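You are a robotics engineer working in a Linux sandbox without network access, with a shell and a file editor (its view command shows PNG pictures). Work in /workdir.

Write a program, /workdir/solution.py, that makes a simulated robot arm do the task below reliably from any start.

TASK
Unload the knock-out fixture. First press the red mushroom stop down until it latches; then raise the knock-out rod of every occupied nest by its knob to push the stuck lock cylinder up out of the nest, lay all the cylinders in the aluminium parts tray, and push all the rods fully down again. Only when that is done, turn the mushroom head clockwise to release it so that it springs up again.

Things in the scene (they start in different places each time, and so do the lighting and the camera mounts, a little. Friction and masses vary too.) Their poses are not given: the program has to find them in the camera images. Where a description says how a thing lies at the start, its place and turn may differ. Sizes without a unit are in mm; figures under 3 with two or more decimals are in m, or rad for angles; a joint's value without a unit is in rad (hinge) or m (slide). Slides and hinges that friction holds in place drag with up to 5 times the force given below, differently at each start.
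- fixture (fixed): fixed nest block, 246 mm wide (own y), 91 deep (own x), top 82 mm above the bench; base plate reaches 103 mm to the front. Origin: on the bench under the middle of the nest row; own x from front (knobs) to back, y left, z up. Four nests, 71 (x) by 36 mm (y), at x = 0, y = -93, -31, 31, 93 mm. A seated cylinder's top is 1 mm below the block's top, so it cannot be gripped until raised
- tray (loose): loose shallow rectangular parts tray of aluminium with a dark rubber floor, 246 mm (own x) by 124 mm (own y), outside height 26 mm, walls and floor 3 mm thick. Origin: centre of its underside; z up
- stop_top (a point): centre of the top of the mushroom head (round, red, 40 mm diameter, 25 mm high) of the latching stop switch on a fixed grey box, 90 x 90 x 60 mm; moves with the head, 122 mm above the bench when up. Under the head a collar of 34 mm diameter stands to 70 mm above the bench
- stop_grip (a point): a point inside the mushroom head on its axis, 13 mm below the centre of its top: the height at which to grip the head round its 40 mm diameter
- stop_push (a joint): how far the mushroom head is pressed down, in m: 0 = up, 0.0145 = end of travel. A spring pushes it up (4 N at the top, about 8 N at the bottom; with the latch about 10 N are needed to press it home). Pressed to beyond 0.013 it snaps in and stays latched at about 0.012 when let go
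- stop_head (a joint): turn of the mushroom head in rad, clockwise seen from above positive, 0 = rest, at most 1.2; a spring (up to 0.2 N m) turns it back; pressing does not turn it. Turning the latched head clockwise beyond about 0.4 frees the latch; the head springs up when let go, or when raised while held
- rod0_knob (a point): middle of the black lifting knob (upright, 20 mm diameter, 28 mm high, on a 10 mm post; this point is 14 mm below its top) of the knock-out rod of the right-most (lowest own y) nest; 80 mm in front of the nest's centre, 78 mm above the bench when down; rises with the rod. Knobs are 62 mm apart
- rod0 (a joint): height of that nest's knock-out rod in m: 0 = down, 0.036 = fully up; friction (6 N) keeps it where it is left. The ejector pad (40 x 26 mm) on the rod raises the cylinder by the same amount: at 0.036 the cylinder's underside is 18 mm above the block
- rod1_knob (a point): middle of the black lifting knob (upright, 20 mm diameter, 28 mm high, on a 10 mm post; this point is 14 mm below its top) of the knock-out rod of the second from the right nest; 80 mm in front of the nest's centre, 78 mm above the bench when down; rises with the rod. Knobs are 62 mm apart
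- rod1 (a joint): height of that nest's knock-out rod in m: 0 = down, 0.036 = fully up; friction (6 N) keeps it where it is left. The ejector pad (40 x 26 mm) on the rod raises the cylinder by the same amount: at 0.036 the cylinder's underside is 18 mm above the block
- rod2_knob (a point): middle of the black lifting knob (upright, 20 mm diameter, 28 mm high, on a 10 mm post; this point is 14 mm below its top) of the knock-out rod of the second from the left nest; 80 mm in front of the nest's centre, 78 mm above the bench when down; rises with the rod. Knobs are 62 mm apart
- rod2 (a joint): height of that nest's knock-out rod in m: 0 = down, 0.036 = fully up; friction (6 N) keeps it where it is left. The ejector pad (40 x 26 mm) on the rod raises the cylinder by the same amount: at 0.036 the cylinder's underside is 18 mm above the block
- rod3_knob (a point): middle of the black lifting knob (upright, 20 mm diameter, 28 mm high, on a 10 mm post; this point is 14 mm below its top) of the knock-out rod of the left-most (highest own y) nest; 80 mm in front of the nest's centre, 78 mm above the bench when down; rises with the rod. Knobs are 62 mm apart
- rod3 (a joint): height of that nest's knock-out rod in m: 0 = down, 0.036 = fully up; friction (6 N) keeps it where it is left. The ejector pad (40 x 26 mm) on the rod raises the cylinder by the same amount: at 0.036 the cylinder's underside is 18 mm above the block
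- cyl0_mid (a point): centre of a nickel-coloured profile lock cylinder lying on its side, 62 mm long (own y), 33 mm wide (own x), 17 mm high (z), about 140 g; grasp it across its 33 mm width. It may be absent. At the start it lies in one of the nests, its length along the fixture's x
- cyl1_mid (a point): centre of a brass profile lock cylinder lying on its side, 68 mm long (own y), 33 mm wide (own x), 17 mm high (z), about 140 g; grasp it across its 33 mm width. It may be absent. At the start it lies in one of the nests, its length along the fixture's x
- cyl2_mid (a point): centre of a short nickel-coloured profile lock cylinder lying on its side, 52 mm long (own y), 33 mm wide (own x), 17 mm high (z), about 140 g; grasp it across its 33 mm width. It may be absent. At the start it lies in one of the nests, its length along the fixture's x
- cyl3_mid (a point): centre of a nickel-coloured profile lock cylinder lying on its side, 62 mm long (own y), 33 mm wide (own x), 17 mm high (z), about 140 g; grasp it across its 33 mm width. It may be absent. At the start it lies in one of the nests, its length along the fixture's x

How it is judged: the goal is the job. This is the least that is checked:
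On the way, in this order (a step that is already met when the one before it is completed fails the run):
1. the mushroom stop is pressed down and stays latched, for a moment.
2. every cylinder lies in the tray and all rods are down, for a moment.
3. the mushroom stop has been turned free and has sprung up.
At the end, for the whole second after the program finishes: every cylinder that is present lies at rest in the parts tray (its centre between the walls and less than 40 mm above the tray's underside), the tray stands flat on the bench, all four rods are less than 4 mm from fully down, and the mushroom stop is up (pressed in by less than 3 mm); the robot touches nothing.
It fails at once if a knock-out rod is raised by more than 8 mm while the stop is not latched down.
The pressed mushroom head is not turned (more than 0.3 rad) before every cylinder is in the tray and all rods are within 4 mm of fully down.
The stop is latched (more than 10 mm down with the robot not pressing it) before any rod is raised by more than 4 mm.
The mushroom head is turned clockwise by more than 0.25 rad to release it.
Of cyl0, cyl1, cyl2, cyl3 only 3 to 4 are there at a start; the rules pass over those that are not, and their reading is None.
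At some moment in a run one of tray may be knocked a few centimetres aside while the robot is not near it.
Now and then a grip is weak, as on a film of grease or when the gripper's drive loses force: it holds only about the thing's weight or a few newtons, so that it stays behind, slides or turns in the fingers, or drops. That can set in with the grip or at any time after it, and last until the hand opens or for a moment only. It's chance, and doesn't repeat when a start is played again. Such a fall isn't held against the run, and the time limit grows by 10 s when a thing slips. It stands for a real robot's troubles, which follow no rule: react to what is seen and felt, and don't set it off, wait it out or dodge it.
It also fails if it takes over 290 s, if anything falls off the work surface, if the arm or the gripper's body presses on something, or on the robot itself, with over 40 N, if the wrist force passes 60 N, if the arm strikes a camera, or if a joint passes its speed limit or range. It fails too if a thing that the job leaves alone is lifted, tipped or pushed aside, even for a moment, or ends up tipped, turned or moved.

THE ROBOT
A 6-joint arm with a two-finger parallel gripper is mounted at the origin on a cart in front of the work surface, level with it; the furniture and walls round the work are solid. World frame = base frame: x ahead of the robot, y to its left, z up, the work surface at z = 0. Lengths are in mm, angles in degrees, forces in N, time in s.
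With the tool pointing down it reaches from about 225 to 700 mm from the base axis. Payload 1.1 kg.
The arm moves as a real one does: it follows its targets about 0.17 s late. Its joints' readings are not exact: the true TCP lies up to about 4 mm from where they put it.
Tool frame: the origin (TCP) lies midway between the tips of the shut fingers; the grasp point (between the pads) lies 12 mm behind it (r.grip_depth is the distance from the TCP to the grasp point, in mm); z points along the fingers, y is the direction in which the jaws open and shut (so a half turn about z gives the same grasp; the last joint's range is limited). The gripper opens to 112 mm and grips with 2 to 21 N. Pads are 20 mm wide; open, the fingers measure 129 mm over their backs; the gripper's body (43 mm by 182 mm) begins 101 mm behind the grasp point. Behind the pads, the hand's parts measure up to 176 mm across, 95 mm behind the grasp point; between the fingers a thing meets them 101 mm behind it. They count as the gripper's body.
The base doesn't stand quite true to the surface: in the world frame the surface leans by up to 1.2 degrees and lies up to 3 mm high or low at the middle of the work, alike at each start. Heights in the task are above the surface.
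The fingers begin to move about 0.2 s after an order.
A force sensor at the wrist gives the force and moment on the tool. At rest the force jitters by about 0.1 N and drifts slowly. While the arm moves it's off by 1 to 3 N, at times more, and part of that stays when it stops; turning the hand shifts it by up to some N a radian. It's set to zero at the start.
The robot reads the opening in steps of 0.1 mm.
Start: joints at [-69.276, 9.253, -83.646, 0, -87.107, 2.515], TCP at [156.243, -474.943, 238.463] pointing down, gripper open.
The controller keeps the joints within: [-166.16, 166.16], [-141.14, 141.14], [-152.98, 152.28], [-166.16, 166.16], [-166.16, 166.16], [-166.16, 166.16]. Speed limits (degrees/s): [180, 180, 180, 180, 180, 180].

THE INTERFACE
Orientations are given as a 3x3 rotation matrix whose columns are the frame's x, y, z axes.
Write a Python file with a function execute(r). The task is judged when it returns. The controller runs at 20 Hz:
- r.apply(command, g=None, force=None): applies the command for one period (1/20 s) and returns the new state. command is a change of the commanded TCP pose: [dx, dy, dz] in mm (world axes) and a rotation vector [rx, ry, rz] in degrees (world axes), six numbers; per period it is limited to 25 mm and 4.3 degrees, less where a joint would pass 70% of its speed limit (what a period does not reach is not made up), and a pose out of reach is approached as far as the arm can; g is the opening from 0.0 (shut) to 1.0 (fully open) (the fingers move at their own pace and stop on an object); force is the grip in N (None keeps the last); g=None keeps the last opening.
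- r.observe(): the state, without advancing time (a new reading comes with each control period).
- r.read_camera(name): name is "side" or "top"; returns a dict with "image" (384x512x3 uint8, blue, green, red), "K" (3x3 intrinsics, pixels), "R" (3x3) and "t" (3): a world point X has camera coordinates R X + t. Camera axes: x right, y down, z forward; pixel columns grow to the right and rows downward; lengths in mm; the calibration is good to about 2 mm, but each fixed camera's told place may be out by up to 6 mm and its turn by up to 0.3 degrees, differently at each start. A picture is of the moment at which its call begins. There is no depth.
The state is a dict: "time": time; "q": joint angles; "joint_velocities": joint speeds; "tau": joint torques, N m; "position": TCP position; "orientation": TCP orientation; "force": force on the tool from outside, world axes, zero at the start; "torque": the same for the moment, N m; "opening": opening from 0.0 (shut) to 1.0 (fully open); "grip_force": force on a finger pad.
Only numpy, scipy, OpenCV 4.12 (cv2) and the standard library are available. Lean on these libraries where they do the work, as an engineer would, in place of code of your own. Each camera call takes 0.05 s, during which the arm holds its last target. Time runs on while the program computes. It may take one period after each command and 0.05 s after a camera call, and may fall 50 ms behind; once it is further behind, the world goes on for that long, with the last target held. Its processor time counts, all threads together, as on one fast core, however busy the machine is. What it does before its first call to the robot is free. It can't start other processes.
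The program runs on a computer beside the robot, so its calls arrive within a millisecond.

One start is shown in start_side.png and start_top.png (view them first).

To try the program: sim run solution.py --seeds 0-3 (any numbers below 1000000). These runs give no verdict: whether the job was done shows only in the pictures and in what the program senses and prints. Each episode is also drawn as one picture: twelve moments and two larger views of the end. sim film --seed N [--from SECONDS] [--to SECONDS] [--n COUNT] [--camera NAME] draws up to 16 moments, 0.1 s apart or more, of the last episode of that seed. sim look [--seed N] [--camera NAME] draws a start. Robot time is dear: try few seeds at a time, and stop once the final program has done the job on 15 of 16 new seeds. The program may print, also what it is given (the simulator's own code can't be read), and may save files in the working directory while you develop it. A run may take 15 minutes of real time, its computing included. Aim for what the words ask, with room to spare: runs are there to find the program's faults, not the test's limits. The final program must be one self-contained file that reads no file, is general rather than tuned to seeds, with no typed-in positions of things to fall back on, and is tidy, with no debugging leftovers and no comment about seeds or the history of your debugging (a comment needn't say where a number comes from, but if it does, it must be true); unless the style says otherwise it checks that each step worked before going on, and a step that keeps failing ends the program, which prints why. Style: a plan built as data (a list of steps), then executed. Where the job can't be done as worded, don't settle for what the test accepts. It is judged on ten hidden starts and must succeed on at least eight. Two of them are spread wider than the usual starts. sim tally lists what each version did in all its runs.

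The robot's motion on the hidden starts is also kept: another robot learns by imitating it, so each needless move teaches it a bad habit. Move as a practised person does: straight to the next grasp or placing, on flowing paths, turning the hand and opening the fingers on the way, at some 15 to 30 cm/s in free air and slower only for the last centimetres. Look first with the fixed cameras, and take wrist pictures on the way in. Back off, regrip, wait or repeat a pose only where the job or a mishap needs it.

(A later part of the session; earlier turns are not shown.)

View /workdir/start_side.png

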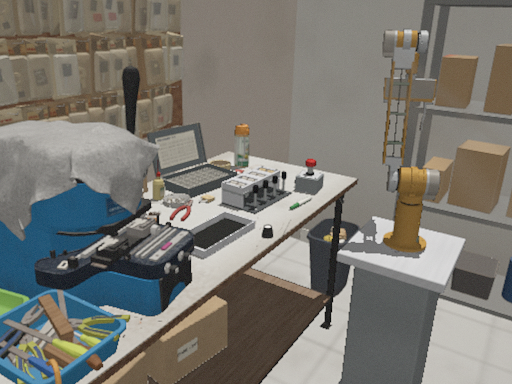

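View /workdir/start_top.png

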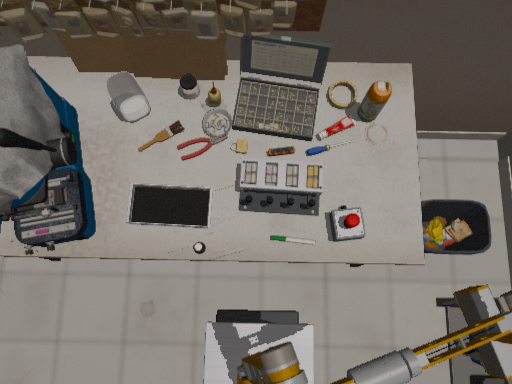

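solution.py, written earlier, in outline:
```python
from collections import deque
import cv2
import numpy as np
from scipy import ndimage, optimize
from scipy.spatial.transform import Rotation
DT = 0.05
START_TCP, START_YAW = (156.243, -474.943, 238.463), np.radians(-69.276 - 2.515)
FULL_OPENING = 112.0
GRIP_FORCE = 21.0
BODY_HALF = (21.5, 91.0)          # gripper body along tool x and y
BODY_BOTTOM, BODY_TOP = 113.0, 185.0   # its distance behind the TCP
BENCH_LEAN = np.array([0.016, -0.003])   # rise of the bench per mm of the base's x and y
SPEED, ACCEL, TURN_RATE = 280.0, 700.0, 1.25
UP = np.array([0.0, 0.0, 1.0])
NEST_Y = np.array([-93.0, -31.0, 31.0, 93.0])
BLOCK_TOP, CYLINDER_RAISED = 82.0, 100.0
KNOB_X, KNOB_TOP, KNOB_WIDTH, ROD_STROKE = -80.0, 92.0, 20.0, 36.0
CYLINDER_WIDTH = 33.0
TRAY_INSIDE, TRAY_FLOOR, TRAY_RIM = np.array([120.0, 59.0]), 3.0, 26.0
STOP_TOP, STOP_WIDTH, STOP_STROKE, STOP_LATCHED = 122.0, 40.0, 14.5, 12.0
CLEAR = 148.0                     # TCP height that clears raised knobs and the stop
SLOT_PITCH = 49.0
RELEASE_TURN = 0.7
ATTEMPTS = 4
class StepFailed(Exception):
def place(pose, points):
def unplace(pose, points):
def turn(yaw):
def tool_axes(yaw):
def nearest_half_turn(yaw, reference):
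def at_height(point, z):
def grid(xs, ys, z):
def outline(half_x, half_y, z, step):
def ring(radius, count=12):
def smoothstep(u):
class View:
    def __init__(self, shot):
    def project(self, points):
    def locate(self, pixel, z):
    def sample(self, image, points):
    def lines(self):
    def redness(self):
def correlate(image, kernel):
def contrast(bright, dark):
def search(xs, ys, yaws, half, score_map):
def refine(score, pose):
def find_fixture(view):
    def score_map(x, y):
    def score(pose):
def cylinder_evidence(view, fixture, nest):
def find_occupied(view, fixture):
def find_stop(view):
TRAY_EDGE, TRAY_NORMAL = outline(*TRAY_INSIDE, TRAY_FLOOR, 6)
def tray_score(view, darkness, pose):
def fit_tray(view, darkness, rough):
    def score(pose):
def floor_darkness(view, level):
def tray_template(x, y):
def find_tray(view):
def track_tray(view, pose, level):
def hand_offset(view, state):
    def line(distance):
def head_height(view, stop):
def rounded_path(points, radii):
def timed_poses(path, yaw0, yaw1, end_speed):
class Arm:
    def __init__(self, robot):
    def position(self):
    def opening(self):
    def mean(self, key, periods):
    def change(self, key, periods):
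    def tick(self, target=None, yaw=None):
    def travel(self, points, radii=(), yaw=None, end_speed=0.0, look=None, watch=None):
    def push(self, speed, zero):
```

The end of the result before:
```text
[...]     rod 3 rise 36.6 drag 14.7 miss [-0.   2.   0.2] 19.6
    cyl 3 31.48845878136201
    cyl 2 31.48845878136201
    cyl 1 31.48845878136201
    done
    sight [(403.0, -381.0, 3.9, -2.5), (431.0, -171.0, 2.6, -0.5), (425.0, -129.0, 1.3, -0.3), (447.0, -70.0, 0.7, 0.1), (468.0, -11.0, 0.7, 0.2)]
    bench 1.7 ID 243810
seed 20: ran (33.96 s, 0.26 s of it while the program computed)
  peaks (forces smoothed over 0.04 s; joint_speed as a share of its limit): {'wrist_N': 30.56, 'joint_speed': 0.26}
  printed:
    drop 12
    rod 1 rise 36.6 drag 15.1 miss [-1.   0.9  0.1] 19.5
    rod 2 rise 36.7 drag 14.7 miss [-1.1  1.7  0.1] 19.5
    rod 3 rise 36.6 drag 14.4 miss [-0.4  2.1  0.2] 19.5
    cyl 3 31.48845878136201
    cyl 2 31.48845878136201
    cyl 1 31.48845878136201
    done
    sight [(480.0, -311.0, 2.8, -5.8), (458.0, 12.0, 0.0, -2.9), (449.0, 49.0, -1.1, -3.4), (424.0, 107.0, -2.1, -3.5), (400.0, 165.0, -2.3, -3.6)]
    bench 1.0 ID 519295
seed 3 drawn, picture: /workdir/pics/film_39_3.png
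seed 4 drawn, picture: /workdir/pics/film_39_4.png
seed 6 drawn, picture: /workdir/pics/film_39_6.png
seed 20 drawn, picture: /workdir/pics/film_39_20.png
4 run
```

```bash
cd /workdir; python3 - <<'E'
import pickle,cv2,numpy as np
o=[]
for s in (3,4,6,20):
    d=pickle.load(open(f'data/run{s}.pkl','rb')); P=[p for p in d['pics'] if p[0]=='top' and 'unload' in p[3]]
    import sys; sys.path.insert(0,'.')
    from solution import *
    r=[]
    for p,l in zip(P,d['job']['laid']):
        u,v=View(p[1]).project(l).astype(int); im=cv2.resize(p[1]['image'][v-50:v+50,u-60:u+60],None,fx=4,fy=4,interpolation=cv2.INTER_CUBIC); r.append(im)
    while len(r)<4: r.append(r[0]*0)
    o.append(np.hstack(r))
cv2.imwrite('pics/z.png',np.vstack(o))
E
```

View /workdir/pics/z.png

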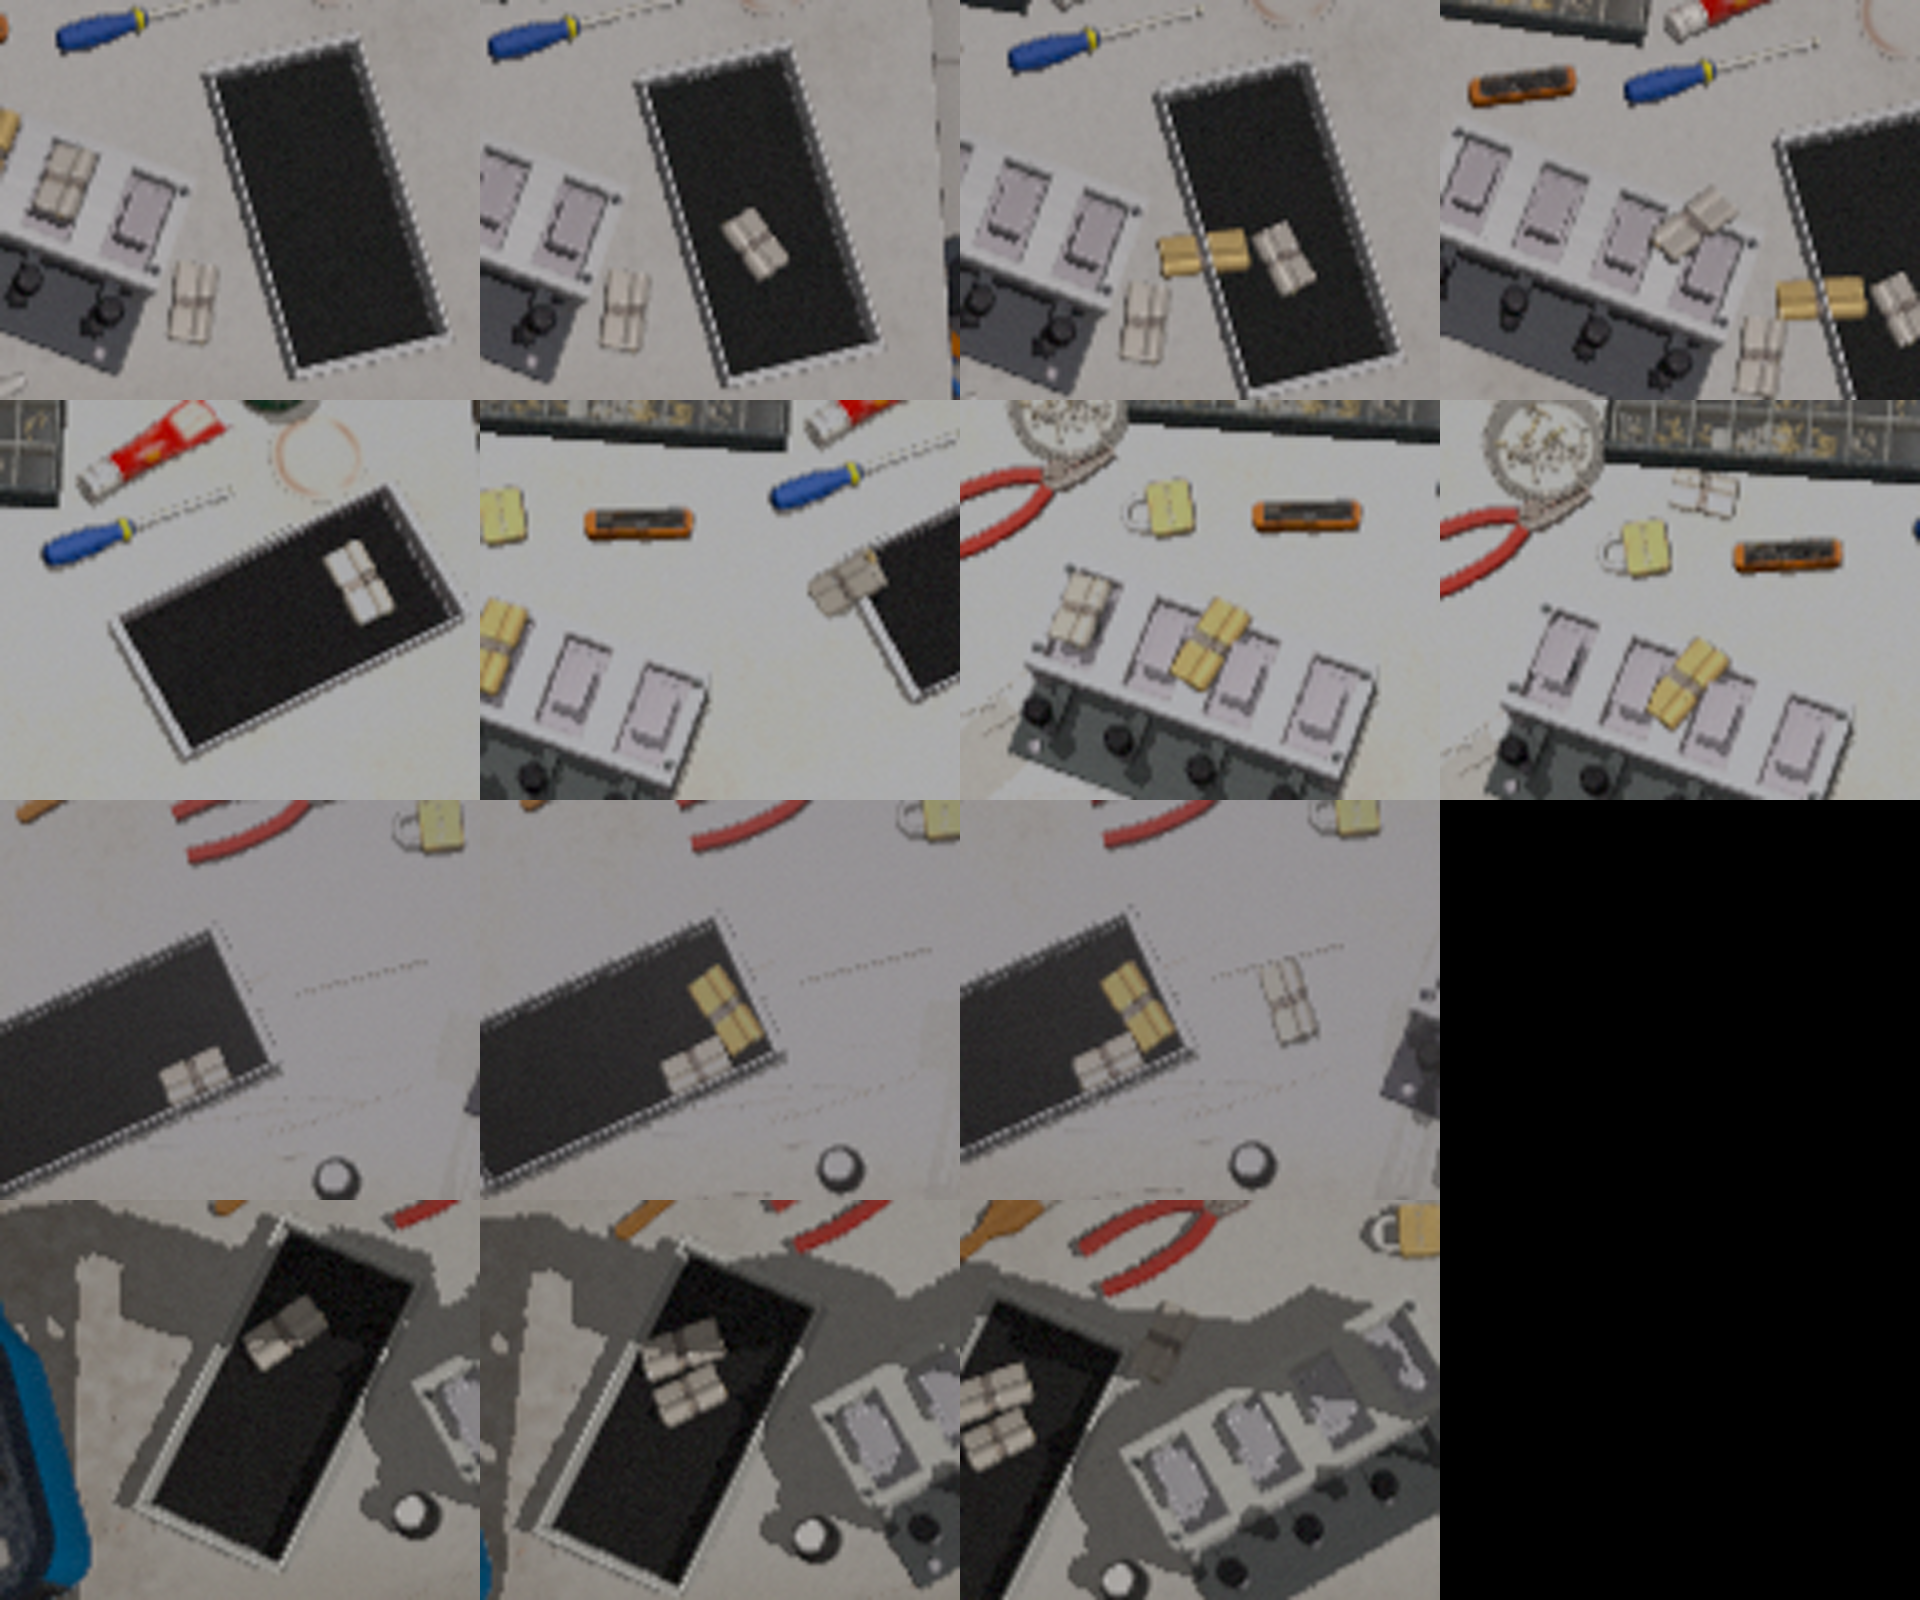

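```bash
cd /workdir; cat > dev/t2.py <<'E'
import sys,time,pickle; sys.path.insert(0,'/workdir')
from solution import *
np.set_printoptions(precision=2,suppress=True,linewidth=200)
def cross_marks(view, plane):
    flat=view.sample(view.light,plane)
    def sh(a,n,ax): return np.roll(a,n,ax)
    def dip(axis,length,gap):
        m=ndimage.uniform_filter1d(flat,length,axis=1-axis)
        return np.minimum(sh(m,gap,axis),sh(m,-gap,axis))-m
    slot=ndimage.maximum_filter1d(dip(0,7,4),3,axis=0); slot=np.minimum(sh(slot,4,1),sh(slot,-4,1))
    groove=dip(1,9,3); groove=np.minimum(sh(groove,8,0),sh(groove,-8,0))
    groove=np.maximum(sh(groove,2,1),sh(groove,-2,1))
    return np.sqrt(np.clip(slot,0,.2)*np.clip(groove,0,.15))
def cands(view,refs,centre):
    o=np.arange(-250,251,1.8); out=[]
    G=grid(o,o,12); inside=np.hypot(G[...,0],G[...,1])<230
    for yaw in np.radians(np.arange(0,180,6)):
        plane=place((*centre[:2],yaw),G)
        now=cross_marks(view,plane)
        old=np.max([ndimage.maximum_filter(cross_marks(r,plane),3) for r in refs],0)
        sc=ndimage.uniform_filter((now-old)*inside,3)
        for i,j in np.argwhere((sc==ndimage.maximum_filter(sc,15))&(sc>.015)): out.append((sc[i,j],*plane[i,j,:2],yaw))
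    out.sort(reverse=True); keep=[]
    for c in out:
        if all(np.hypot(c[1]-k[1],c[2]-k[2])>20 for k in keep): keep.append(c)
    return keep[:6]
o=[]
for s in (3,4,6,20):
    d=pickle.load(open(f'data/run{s}.pkl','rb')); P=[p for p in d['pics'] if p[0]=='top' and 'unload' in p[3]]; first=View(d['pics'][0][1]); r=[]
    for p,l in zip(P,d['job']['laid']):
        V=View(p[1]); t=time.time(); C=cands(V,[first],l); print(s,np.array([c[0] for c in C])*100,round(time.time()-t,2))
        u,v=V.project(l).astype(int); im=cv2.resize(p[1]['image'][v-75:v+75,u-80:u+80],None,fx=3,fy=3,interpolation=cv2.INTER_CUBIC)
        for c in C:
            q=((V.project(place(c[1:],[(31,16,12),(31,-16,12),(-31,-16,12),(-31,16,12)]))-[u-80,v-75]+.5)*3).astype(np.int32)
            cv2.polylines(im,[q],True,(0,255,0),1); cv2.putText(im,'%.1f'%(c[0]*100),tuple(q[0]),0,.6,(0,0,255),2)
        r.append(im)
    while len(r)<4: r.append(r[0]*0)
    o.append(np.hstack(r))
cv2.imwrite('pics/z.png',np.vstack(o))
E
python3 dev/t2.py
```

View /workdir/pics/z.png

```text
3 [11.43  9.47  9.17  8.52  7.8   7.68] 0.4
3 [11.23 11.21 10.76  6.42  4.32  4.16] 0.4
3 [11.05 10.71  9.52  9.39  8.7   8.45] 0.34
3 [11.23 10.02  9.83  9.12  7.57  6.95] 0.35
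4 [7.77 4.15 3.99 2.77 2.68 2.58] 0.33
4 [9.71 8.95 6.87 6.29 5.1  5.05] 0.34
4 [13.04 10.8   8.95  8.29  8.19  7.97] 0.47
4 [12.63 10.63  9.83  9.37  9.13  7.78] 0.35
6 [9.32 4.72 3.92 3.41 3.05 2.67] 0.35
6 [9.77 8.71 5.53 4.67 3.17 3.17] 0.36
6 [11.69 10.08  8.22  7.12  6.84  5.01] 0.33
20 [7.8  7.59 7.22 6.38 5.68 5.22] 0.32
20 [11.24 10.1   8.7   7.07  7.01  6.62] 0.34
20 [10.05  9.77  8.69  8.07  7.67  7.59] 0.35
```

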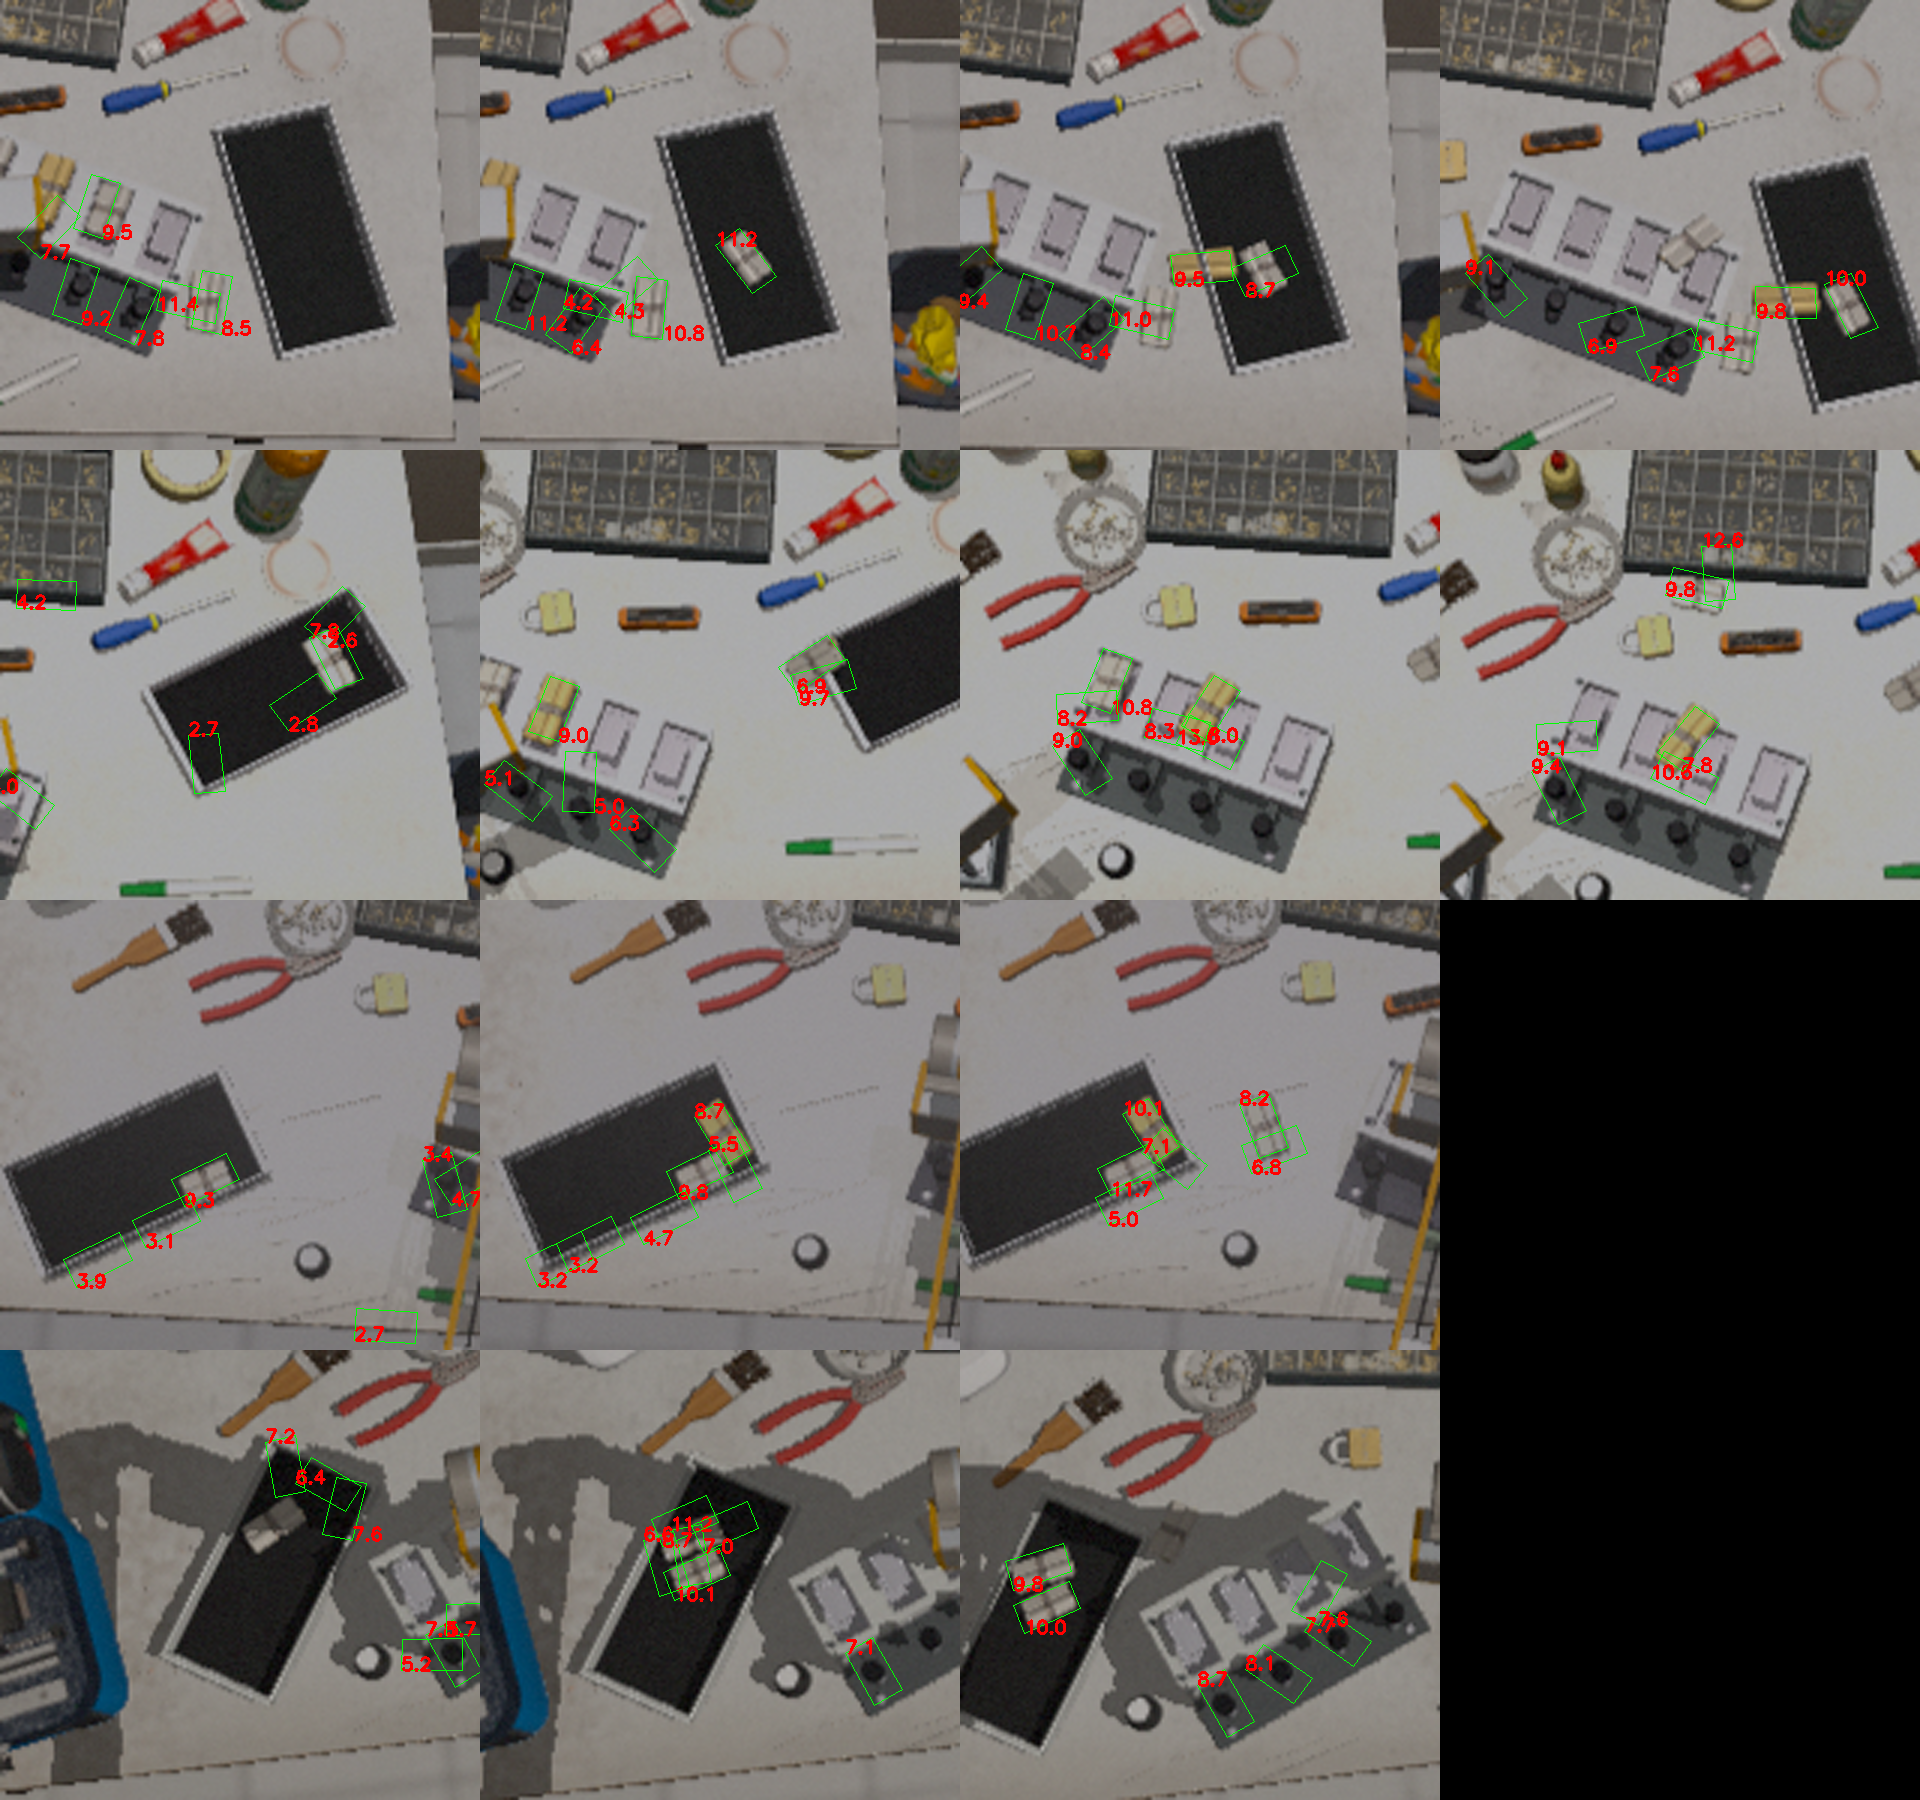

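```bash
cd /workdir; cat > dev/t3.py <<'E'
import sys,time,pickle; sys.path.insert(0,'/workdir')
from solution import *
def warm(v):
    c=cv2.GaussianBlur(v.colour,(0,0),1); return np.log((c[...,2]+3)/(c[...,0]+3))
o=[]
for s in (3,4,6,20):
    d=pickle.load(open(f'data/run{s}.pkl','rb')); P=[p for p in d['pics'] if p[0]=='top' and 'unload' in p[3]]; first=View(d['pics'][0][1]); r=[]
    V=View(P[-1][1]); u,v=V.project(d['job']['laid'][-1]).astype(int)
    for im in (warm(V)*800+100,(warm(V)-warm(first))*800+100, (V.light-first.light)*200+100):
        r.append(cv2.resize(np.clip(im[v-75:v+75,u-100:u+100],0,255).astype(np.uint8),None,fx=3,fy=3))
    o.append(np.hstack(r))
cv2.imwrite('pics/z.png',np.vstack(o))
for s in range(24):
    d=pickle.load(open(f'data/s{s}.pkl','rb')); v=View(d['top']); F=find_fixture(v); w=warm(v)
    print(s,[round(float(np.median(v.sample(w,place(F,grid(np.arange(-20,21),y+np.arange(-10,11),80))))),3) for y in NEST_Y],'block',np.median(v.sample(w,place(F,grid(np.arange(-20,21),[-62,0,62],82)))).round(3),'bench',np.median(v.sample(w,place(F,grid(np.arange(-120,40),[-150,-160,150,160],0)))).round(3))
E
python3 dev/t3.py
```

View /workdir/pics/z.png

```text
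0 [0.562, 0.006, 0.119, 0.114] block 0.041 bench 0.057
1 [0.196, 0.685, 0.197, 0.066] block 0.089 bench 0.13
2 [0.562, 0.125, 0.129, 0.134] block 0.024 bench 0.078
3 [0.102, 0.105, 0.547, 0.102] block 0.004 bench 0.039
4 [0.092, 0.094, 0.503, 0.103] block -0.019 bench 0.018
5 [0.138, 0.042, 0.149, 0.555] block -0.034 bench 0.032
6 [-0.001, 0.057, 0.413, 0.073] block 0.0 bench 0.003
7 [0.113, 0.112, 0.578, 0.11] block 0.001 bench 0.047
8 [0.534, 0.161, 0.169, 0.028] block -0.049 bench 0.073
9 [0.512, 0.115, 0.119, 0.118] block 0.004 bench 0.059
10 [0.15, 0.574, 0.149, 0.147] block 0.032 bench 0.087
11 [0.013, 0.116, 0.11, 0.109] block 0.03 bench 0.053
12 [0.095, 0.1, 0.539, 0.095] block 0.006 bench 0.038
13 [0.098, 0.094, 0.497, 0.096] block -0.01 bench 0.036
14 [0.141, 0.146, 0.603, 0.142] block 0.006 bench 0.081
15 [0.432, 0.1, 0.107, 0.105] block 0.003 bench 0.006
16 [0.535, 0.108, 0.113, 0.117] block -0.013 bench 0.048
17 [0.651, 0.226, 0.226, 0.226] block 0.069 bench 0.162
18 [0.158, 0.15, 0.61, 0.15] block 0.034 bench 0.086
19 [0.043, 0.124, 0.531, 0.127] block 0.01 bench 0.062
20 [0.001, 0.127, 0.131, 0.127] block 0.048 bench 0.069
21 [0.09, 0.091, 0.466, 0.09] block 0.028 bench 0.037
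22 [0.532, 0.132, 0.133, 0.133] block -0.018 bench 0.056
23 [0.193, 0.191, 0.19, 0.675] block 0.079 bench 0.133
```

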